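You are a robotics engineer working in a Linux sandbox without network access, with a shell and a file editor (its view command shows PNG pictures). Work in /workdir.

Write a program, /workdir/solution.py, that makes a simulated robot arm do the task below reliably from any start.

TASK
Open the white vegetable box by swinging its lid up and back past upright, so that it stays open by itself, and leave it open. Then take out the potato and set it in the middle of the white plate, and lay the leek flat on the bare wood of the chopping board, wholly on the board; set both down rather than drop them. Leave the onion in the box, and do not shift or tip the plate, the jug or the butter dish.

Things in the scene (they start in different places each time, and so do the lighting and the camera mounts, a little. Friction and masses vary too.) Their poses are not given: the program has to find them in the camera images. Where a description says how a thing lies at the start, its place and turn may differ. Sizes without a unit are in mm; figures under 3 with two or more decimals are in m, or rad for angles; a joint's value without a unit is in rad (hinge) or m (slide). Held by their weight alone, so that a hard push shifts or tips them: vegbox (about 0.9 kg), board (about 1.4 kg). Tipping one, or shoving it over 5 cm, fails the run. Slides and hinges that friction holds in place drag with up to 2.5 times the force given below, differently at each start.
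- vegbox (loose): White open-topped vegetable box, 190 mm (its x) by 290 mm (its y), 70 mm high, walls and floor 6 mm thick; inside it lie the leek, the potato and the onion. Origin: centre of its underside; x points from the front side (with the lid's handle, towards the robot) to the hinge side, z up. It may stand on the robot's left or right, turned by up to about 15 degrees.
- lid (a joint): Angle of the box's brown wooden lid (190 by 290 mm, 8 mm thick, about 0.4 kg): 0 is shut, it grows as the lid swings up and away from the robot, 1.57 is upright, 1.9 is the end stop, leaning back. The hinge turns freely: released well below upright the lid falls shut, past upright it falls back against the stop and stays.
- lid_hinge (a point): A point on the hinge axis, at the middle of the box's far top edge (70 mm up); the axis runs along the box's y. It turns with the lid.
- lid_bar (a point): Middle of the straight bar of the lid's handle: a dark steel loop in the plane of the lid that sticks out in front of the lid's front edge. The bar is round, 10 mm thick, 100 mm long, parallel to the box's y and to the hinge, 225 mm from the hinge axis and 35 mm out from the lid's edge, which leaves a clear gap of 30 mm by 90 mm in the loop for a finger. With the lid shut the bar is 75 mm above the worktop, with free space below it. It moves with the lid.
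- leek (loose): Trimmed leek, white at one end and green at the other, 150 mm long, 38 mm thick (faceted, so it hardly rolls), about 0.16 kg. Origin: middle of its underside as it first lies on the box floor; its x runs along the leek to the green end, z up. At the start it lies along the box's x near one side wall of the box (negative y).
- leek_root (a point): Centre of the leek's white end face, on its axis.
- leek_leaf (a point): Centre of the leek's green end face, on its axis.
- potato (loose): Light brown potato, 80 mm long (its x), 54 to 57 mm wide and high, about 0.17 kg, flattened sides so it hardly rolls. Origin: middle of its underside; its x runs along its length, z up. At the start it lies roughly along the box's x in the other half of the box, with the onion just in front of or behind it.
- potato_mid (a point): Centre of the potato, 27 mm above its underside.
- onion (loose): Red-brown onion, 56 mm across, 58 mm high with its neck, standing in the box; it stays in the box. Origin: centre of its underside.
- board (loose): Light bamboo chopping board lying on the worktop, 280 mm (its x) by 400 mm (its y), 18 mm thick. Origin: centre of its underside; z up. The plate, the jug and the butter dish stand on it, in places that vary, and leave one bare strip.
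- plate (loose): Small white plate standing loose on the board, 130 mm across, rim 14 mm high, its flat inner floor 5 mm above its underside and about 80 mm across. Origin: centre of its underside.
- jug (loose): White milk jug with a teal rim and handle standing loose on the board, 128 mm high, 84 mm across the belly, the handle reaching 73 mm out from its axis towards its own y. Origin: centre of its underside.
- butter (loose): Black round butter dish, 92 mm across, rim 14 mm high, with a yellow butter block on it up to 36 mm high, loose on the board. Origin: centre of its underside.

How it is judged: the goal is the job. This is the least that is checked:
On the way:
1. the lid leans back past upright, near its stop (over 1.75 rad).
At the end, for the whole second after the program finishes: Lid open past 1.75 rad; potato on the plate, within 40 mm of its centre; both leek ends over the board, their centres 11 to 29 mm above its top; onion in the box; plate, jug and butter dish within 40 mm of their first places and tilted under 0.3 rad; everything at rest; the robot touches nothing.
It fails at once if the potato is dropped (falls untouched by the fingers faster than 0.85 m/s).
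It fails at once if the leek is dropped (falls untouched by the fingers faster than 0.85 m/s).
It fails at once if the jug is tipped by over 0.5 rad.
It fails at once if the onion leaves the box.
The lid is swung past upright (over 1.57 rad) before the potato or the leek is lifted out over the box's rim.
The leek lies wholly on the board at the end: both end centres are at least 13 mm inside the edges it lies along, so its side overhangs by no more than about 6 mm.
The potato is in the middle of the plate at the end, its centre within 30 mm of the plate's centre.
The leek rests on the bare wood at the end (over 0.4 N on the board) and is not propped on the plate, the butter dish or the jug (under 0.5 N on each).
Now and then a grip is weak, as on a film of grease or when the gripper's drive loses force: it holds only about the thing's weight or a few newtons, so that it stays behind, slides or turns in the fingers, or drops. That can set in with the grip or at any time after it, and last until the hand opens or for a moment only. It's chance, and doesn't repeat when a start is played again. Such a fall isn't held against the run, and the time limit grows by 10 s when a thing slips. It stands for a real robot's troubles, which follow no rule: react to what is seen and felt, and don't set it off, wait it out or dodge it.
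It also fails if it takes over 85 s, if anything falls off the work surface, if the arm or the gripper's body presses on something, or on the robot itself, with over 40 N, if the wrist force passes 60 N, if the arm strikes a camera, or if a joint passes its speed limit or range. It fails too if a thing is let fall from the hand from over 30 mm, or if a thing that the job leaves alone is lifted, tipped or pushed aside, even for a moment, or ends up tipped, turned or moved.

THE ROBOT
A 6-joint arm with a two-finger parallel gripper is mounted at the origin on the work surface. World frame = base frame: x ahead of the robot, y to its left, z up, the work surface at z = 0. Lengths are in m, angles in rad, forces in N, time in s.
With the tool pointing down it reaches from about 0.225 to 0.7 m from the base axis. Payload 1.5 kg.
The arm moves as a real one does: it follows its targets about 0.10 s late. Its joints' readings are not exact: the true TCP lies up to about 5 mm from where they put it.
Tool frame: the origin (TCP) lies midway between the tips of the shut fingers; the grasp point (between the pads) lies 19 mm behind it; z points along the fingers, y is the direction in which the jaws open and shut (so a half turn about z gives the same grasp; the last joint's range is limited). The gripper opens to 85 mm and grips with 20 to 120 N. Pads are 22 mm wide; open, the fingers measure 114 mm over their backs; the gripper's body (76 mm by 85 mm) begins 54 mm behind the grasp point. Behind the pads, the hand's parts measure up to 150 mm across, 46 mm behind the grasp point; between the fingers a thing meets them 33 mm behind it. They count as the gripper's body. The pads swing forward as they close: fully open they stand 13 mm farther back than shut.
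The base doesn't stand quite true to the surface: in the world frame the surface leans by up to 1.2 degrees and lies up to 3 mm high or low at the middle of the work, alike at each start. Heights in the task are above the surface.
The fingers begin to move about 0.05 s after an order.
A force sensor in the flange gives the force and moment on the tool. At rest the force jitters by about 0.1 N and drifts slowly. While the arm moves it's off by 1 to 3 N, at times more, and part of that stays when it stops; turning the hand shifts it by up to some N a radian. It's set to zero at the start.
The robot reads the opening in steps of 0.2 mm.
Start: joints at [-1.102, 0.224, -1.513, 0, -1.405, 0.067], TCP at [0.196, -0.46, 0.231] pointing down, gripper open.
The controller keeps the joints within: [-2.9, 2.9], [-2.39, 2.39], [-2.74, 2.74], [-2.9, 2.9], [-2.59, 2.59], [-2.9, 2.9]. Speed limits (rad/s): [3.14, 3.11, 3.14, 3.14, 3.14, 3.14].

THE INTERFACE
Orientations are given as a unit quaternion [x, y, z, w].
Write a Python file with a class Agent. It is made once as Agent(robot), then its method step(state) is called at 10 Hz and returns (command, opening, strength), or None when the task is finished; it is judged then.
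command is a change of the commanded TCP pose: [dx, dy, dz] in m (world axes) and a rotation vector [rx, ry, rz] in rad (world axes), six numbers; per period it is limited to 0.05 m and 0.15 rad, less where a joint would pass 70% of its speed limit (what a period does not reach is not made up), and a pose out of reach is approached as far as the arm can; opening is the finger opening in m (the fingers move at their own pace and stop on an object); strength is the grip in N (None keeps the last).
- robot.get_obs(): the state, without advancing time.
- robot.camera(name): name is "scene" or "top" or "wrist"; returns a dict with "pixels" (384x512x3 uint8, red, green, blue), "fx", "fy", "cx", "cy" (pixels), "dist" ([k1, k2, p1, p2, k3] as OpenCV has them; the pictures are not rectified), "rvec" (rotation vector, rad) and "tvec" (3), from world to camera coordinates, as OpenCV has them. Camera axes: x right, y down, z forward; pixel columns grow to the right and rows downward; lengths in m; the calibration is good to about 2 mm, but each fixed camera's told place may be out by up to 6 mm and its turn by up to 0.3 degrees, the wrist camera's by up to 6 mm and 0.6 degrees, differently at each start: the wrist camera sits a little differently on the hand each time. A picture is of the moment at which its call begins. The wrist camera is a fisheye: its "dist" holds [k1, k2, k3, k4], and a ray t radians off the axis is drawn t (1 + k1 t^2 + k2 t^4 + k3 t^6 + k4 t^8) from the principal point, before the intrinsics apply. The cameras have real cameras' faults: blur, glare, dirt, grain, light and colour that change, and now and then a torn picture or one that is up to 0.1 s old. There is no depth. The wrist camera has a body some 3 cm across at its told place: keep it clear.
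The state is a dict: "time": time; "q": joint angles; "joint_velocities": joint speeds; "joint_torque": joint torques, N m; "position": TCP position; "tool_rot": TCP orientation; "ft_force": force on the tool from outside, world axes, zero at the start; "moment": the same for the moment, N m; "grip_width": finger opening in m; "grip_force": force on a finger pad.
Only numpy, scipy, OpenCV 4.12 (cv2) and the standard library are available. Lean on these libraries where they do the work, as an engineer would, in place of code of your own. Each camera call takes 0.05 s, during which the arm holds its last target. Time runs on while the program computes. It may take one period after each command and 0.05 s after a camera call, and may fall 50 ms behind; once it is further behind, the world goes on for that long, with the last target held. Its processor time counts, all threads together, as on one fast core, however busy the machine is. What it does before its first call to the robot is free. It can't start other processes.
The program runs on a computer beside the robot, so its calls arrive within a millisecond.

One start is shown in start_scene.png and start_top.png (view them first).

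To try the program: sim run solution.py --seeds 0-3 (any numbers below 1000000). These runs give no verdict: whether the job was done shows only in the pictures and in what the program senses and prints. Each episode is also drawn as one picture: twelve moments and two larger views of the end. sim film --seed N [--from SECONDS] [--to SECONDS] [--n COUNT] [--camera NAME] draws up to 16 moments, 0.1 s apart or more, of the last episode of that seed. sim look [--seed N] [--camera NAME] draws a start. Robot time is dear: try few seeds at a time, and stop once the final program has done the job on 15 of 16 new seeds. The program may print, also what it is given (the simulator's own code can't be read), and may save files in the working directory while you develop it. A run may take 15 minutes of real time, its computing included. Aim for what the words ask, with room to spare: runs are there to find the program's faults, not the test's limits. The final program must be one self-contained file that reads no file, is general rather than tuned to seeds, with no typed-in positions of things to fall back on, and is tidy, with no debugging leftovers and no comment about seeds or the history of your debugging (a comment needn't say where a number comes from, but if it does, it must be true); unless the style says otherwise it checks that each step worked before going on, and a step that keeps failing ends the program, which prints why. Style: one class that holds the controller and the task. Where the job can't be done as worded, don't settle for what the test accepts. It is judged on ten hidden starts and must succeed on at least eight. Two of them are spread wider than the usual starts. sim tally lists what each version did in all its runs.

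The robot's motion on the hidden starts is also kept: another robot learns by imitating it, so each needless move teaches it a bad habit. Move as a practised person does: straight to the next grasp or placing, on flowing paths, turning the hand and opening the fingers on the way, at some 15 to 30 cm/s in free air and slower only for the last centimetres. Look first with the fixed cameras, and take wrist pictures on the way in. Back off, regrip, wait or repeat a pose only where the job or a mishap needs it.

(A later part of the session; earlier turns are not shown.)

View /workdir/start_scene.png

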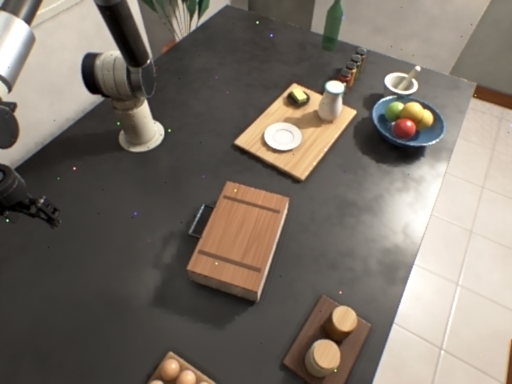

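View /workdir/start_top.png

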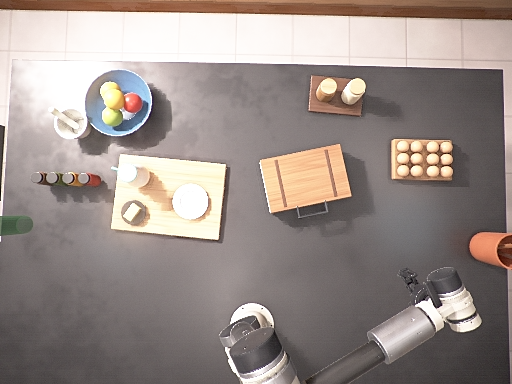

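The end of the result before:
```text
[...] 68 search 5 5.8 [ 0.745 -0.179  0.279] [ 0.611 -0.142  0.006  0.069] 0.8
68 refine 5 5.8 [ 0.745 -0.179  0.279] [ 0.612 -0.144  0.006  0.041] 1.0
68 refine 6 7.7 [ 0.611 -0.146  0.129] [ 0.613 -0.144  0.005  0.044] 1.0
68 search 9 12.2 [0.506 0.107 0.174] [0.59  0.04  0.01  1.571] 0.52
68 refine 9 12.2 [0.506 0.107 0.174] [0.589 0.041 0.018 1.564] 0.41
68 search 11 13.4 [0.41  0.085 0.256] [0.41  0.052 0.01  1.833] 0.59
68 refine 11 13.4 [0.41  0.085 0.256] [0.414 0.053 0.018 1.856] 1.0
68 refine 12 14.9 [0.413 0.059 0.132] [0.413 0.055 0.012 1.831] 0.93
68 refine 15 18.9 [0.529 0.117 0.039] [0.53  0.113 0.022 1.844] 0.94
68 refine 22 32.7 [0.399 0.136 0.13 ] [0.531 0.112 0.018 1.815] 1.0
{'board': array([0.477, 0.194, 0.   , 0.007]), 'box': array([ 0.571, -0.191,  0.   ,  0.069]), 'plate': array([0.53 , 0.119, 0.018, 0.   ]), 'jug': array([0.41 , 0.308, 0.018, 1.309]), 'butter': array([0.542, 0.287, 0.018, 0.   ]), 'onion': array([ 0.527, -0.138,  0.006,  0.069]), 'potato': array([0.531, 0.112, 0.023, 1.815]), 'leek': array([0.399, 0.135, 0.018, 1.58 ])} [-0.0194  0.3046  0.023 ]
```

```bash
cd /workdir && python3 -m pyflakes solution.py 2>&1 | head; awk 'length>120{print FILENAME": "FNR}' solution.py; grep -n -i -E 'seed|debug|todo|open\(|pickle' solution.py; python3 - <<'E'
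import ast,re
s=open('solution.py').read();t=ast.parse(s)
names=[n.name for n in ast.walk(t) if isinstance(n,ast.FunctionDef)]+[x.id for n in t.body if isinstance(n,ast.Assign) for x in ast.walk(n.targets[0]) if isinstance(x,ast.Name)]
print('used once:',[n for n in names if len(re.findall(r'\b'+n+r'\b',s))<2])
E
sed -n 404,414p solution.py; md5sum solution.py; sim run solution.py --seeds 100-103
```

```text
used once: ['__init__']
    def run(self):
        yield from self.survey()
        yield from self.open_lid()
        yield from self.transfer("potato")
        mishaps = yield from self.transfer("leek")
        if any(np.linalg.norm(at - self.things["plate"][:2]) < 0.15 for at in mishaps):
            yield from self.confirm("potato")          # the leek may have knocked it
            if not self.in_place("potato"):
                yield from self.transfer("potato")
        yield from self.hold(2)
        self.report("done")
0d3a526b7b0fc116b66922a65530fbf5  solution.py
seed 100: ran (22.68 s, 0.08 s of it while the program computed)
  peaks (forces smoothed over 0.04 s; joint_speed as a share of its limit): {'wrist_N': 16.57, 'joint_speed': 0.44}
  printed:
    6.0 s: the lid is open
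    12.8 s: the potato is in place
    21.1 s: the leek is in place
    21.4 s: done
seed 101: ran (24.62 s, 0.23 s of it while the program computed)
  peaks (forces smoothed over 0.04 s; joint_speed as a share of its limit): {'wrist_N': 19.56, 'joint_speed': 0.41}
  printed:
    7.8 s: the lid is open
    15.3 s: the potato is in place
    23.1 s: the leek is in place
    23.3 s: done
seed 102: ran (23.94 s, 0.09 s of it while the program computed)
  peaks (forces smoothed over 0.04 s; joint_speed as a share of its limit): {'wrist_N': 11.95, 'joint_speed': 0.33}
  printed:
    5.9 s: the lid is open
    13.3 s: the potato is in place
    22.4 s: the leek is in place
    22.6 s: done
seed 103: ran (23.99 s, 0.14 s of it while the program computed)
  peaks (forces smoothed over 0.04 s; joint_speed as a share of its limit): {'wrist_N': 10.9, 'joint_speed': 0.4}
  printed:
    6.9 s: the lid is open
    14.0 s: the potato is in place
    22.4 s: the leek is in place
    22.7 s: done
seed 100 drawn, picture: /workdir/pics/film_96_100.png
seed 101 drawn, picture: /workdir/pics/film_96_101.png
seed 102 drawn, picture: /workdir/pics/film_96_102.png
seed 103 drawn, picture: /workdir/pics/film_96_103.png
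4 run
```

```bash
cd /workdir && cat > dev/ends.py <<'E'
import sys,glob,cv2,numpy as np
o=[]
for s in sys.argv[1:]:
    im=cv2.imread(sorted(glob.glob(f'/workdir/pics/film_*_{s}.png'))[-1])
    r=lambda a:cv2.resize(a,(440,400),interpolation=cv2.INTER_CUBIC)
    row=np.hstack([r(im[455:675,940:1182]),r(im[715:995,146:454]),cv2.resize(im[750:1030,710:1090],(543,400),interpolation=cv2.INTER_CUBIC)])
    cv2.putText(row,s,(5,40),0,1,(0,0,255),2);o.append(row)
cv2.imwrite('/workdir/pics/a.png',np.vstack(o))
E
python3 dev/ends.py 100 101 102 103
```

View /workdir/pics/a.png

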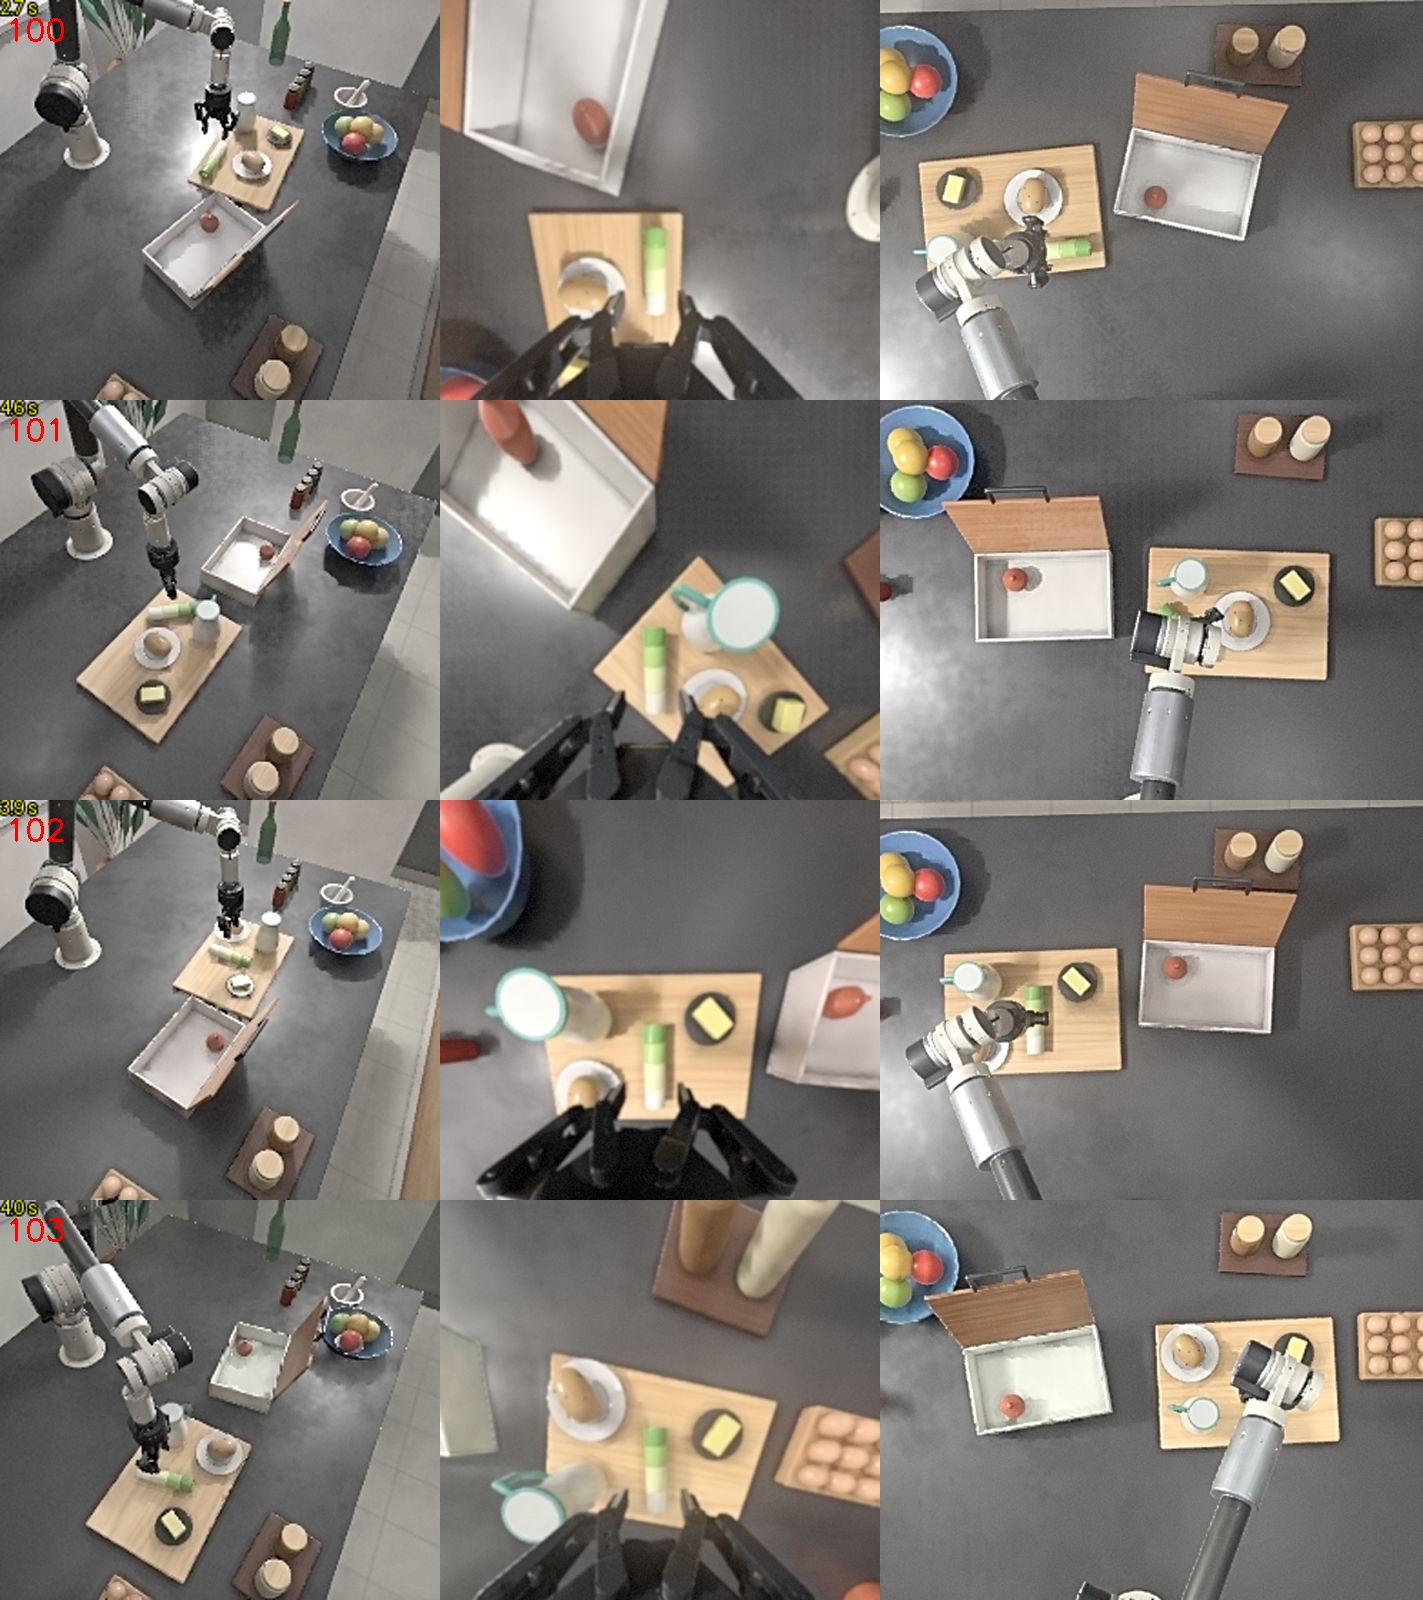

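```bash
cd /workdir && sim run solution.py --seeds 104-109 | grep -v -e printed: -e drawn | sed 's/(forces smoothed.*limit)//' && python3 dev/ends.py 104 105 106 && mv pics/a.png pics/b.png && python3 dev/ends.py 107 108 109
```

View /workdir/pics/b.png

View /workdir/pics/a.png

```text
seed 104: ran (26.98 s, 0.08 s of it while the program computed)
  peaks : {'wrist_N': 18.36, 'joint_speed': 0.35}
    5.8 s: the lid is open
    13.7 s: the potato is in place
    18.7 s: the grip on the leek is weak; gripping it afresh
    25.4 s: the leek is in place
    25.7 s: done
seed 105: ran (23.09 s, 0.14 s of it while the program computed)
  peaks : {'wrist_N': 17.56, 'joint_speed': 0.32}
    6.0 s: the lid is open
    13.0 s: the potato is in place
    21.5 s: the leek is in place
    21.8 s: done
seed 106: ran (26.61 s, 0.16 s of it while the program computed)
  peaks : {'wrist_N': 20.69, 'joint_speed': 0.34}
    7.8 s: the lid is open
    16.1 s: the potato is in place
    25.1 s: the leek is in place
    25.3 s: done
seed 107: ran (25.94 s, 0.09 s of it while the program computed)
  peaks : {'wrist_N': 16.76, 'joint_speed': 0.33}
    5.4 s: the lid is open
    13.8 s: the potato is in place
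    24.4 s: the leek is in place
    24.6 s: done
seed 108: ran (23.5 s)
  peaks : {'wrist_N': 23.04, 'joint_speed': 0.36}
    5.7 s: the lid is open
    13.0 s: the potato is in place
    21.9 s: the leek is in place
    22.2 s: done
seed 109: ran (25.02 s, 0.07 s of it while the program computed)
  peaks : {'wrist_N': 17.75, 'joint_speed': 0.38}
    7.8 s: the lid is open
    15.0 s: the potato is in place
    23.5 s: the leek is in place
    23.7 s: done
6 run
```

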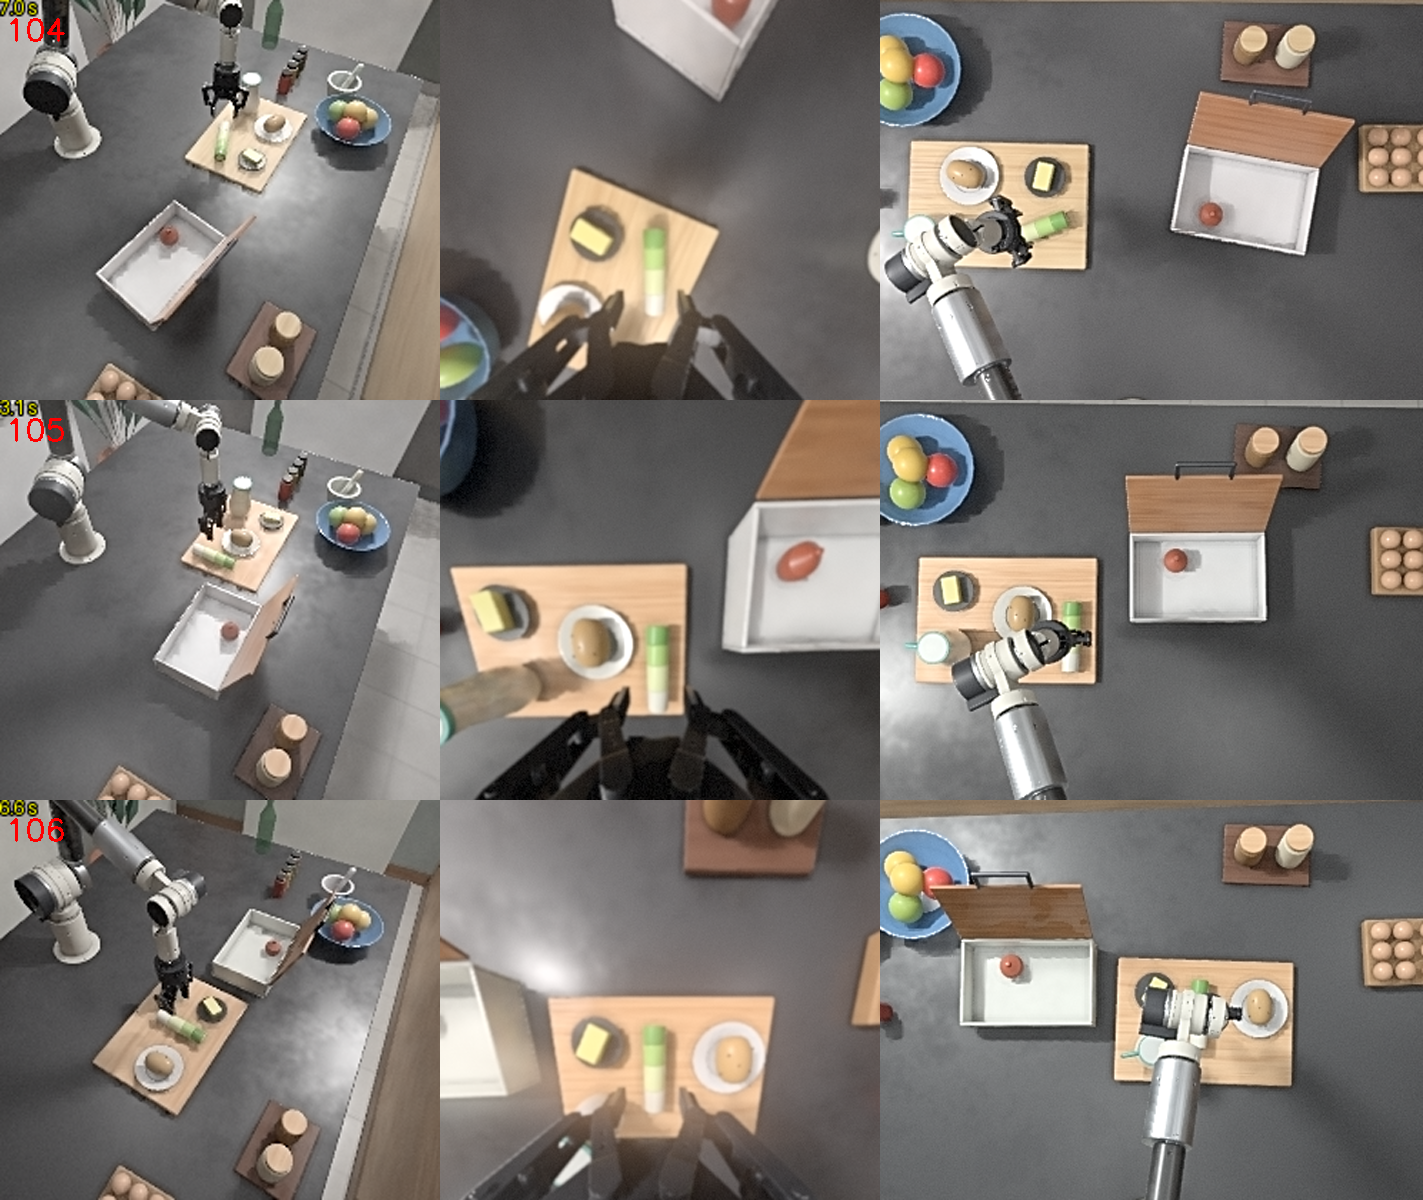

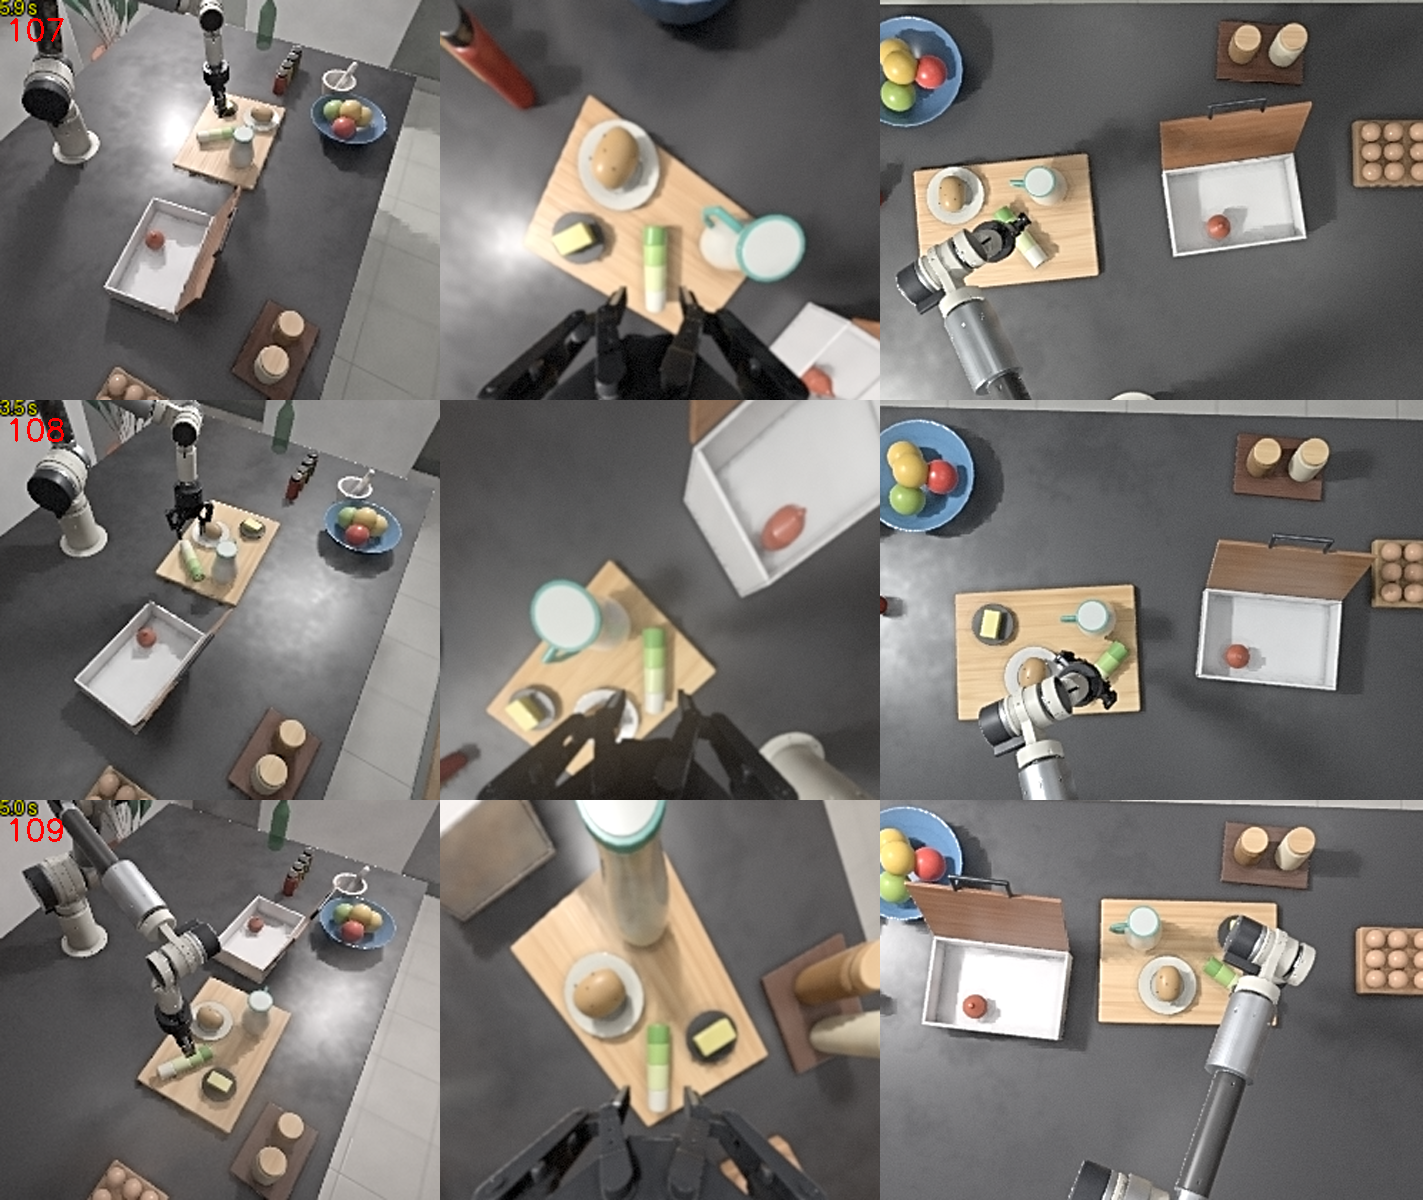

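```bash
cd /workdir && sim run solution.py --seeds 110-115 | grep -v -e printed: -e drawn | sed 's/(forces smoothed.*limit)//' && python3 dev/ends.py 110 111 112 && mv pics/a.png pics/b.png && python3 dev/ends.py 113 114 115; md5sum solution.py; sim tally | tail -8
```

View /workdir/pics/b.png

View /workdir/pics/a.png

```text
seed 110: ran (23.71 s, 0.06 s of it while the program computed)
  peaks : {'wrist_N': 19.23, 'joint_speed': 0.37}
    7.7 s: the lid is open
    14.7 s: the potato is in place
    22.2 s: the leek is in place
    22.4 s: done
seed 111: ran (23.61 s, 0.11 s of it while the program computed)
  peaks : {'wrist_N': 16.75, 'joint_speed': 0.31}
    5.8 s: the lid is open
    13.1 s: the potato is in place
    22.1 s: the leek is in place
    22.3 s: done
seed 112: ran (22.51 s, 0.06 s of it while the program computed)
  peaks : {'wrist_N': 17.35, 'joint_speed': 0.32}
    6.0 s: the lid is open
    12.6 s: the potato is in place
    21.0 s: the leek is in place
    21.2 s: done
seed 113: ran (26.34 s, 0.09 s of it while the program computed)
  peaks : {'wrist_N': 18.51, 'joint_speed': 0.33}
    5.4 s: the lid is open
    14.0 s: the potato is in place
    24.8 s: the leek is in place
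    25.0 s: done
seed 114: ran (27.73 s, 0.23 s of it while the program computed)
  peaks : {'wrist_N': 11.95, 'joint_speed': 0.38}
    7.8 s: the lid is open
    16.3 s: the potato is in place
    26.2 s: the leek is in place
    26.4 s: done
seed 115: ran (25.9 s)
  peaks : {'wrist_N': 12.18, 'joint_speed': 0.39}
    6.5 s: the lid is open
    14.9 s: the potato is in place
    24.4 s: the leek is in place
    24.6 s: done
6 run
0d3a526b7b0fc116b66922a65530fbf5  solution.py
version 7, dev/logged.py: 2 runs, on seeds 4-5; peak wrist force 30 N, highest fall 122 mm, largest shift of a thing to be left alone 0 mm
version 8, dev/logged.py: 8 runs, on seeds 6-13; peak wrist force 18 N, highest fall 0 mm, largest shift of a thing to be left alone 1 mm
version 9, dev/logged.py: 4 runs, on seeds 0,15,17,21; peak wrist force 19 N, highest fall 73 mm, largest shift of a thing to be left alone 0 mm
version 10, dev/logged.py: 4 runs, on seeds 60-63; peak wrist force 20 N, highest fall 0 mm, largest shift of a thing to be left alone 1 mm
version 11, dev/logged.py: 3 runs, on seeds 64-66; peak wrist force 61 N, highest fall 63 mm, largest shift of a thing to be left alone 36 mm
version 12, dev/logged.py: 1 runs, on seeds 65; peak wrist force 17 N, highest fall 55 mm, largest shift of a thing to be left alone 10 mm
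version 13, dev/logged.py: 2 runs, on seeds 67-68; peak wrist force 21 N, highest fall 47 mm, largest shift of a thing to be left alone 0 mm
version 14, solution.py as it stands: 16 runs, on seeds 100-115; peak wrist force 23 N, highest fall 0 mm, largest shift of a thing to be left alone 2 mm
```

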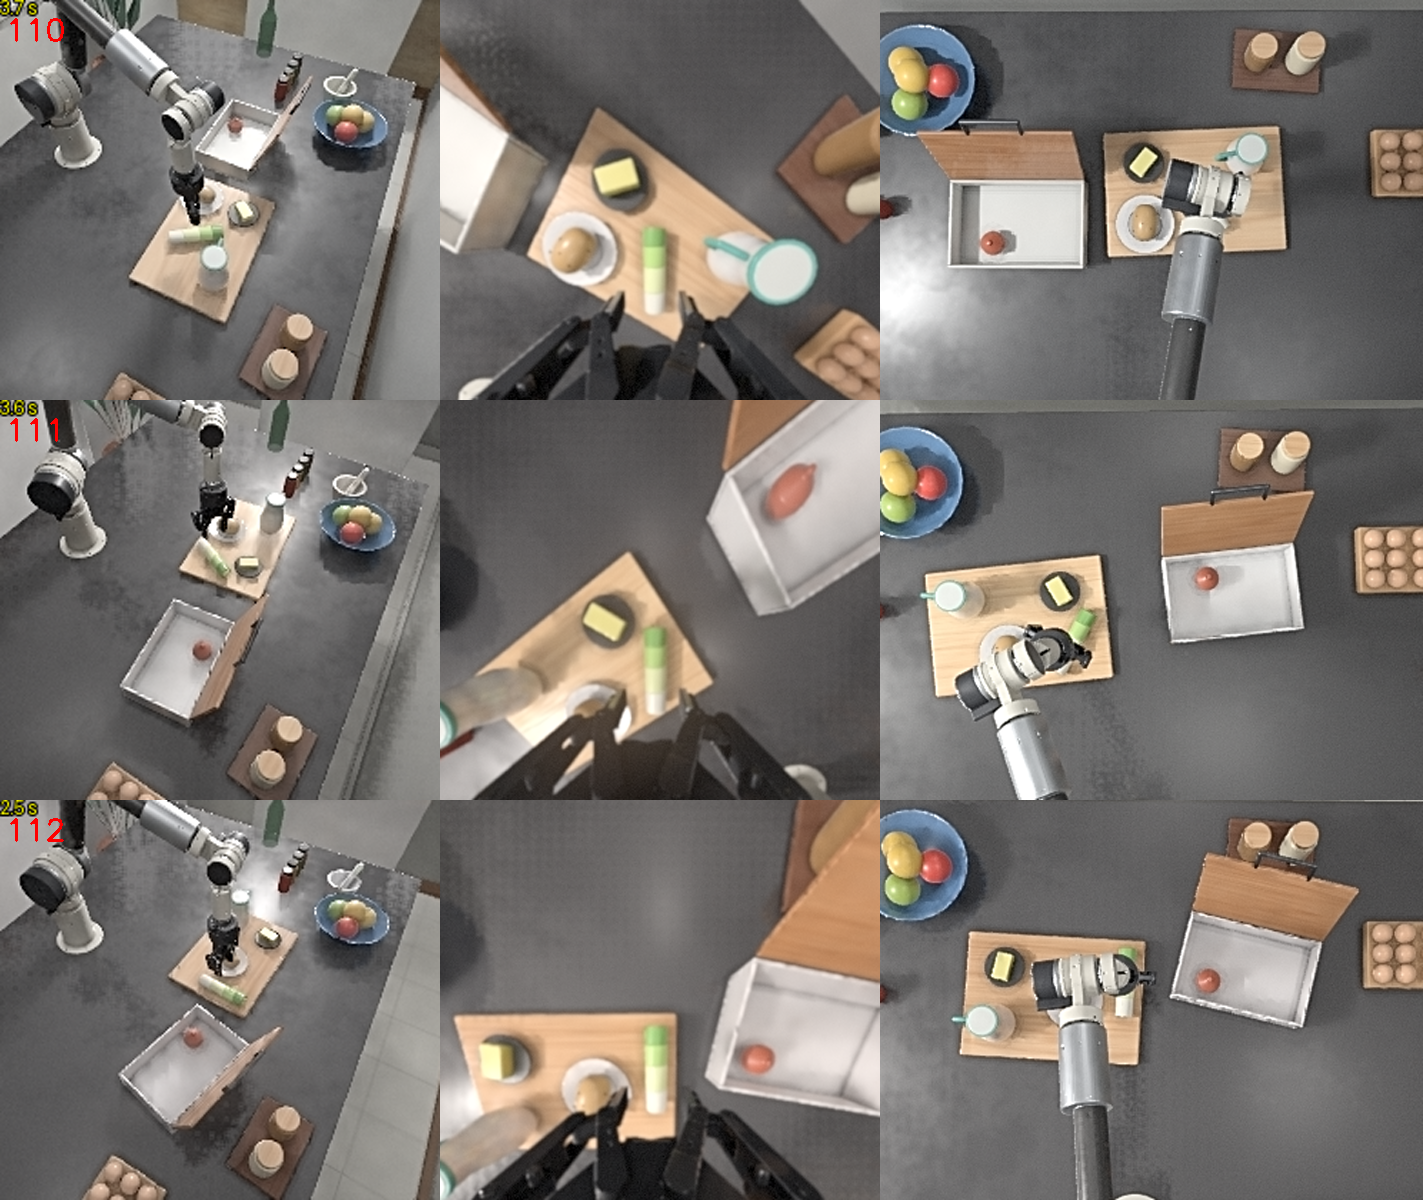

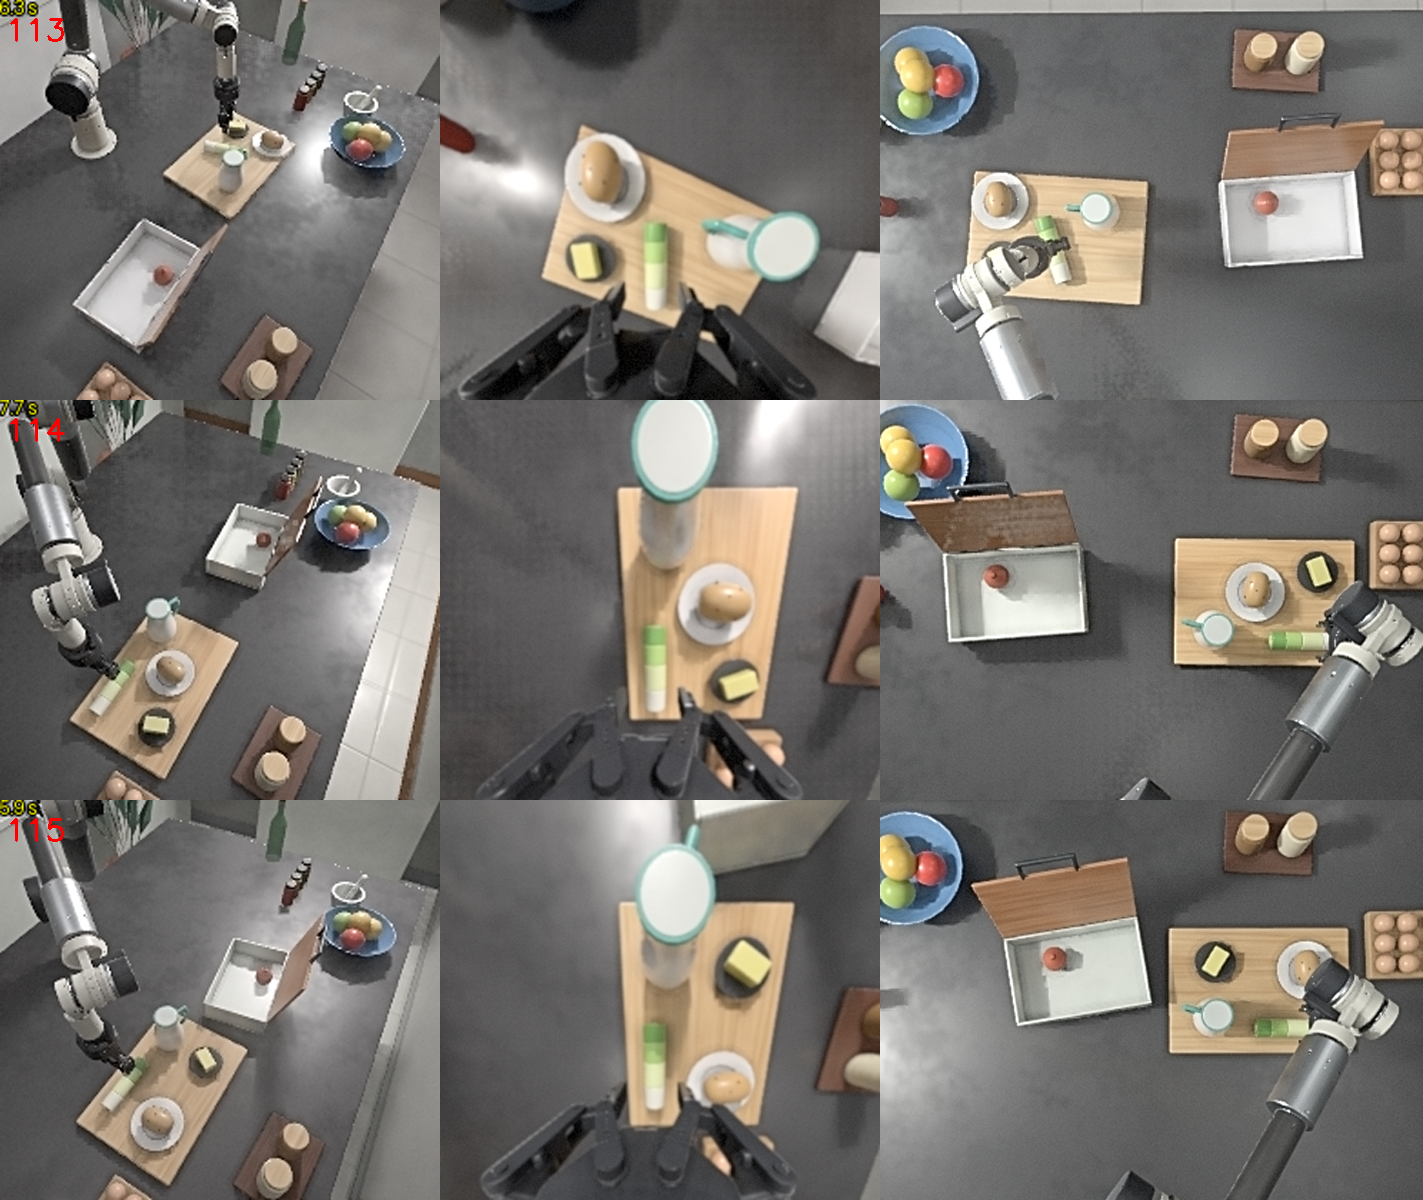

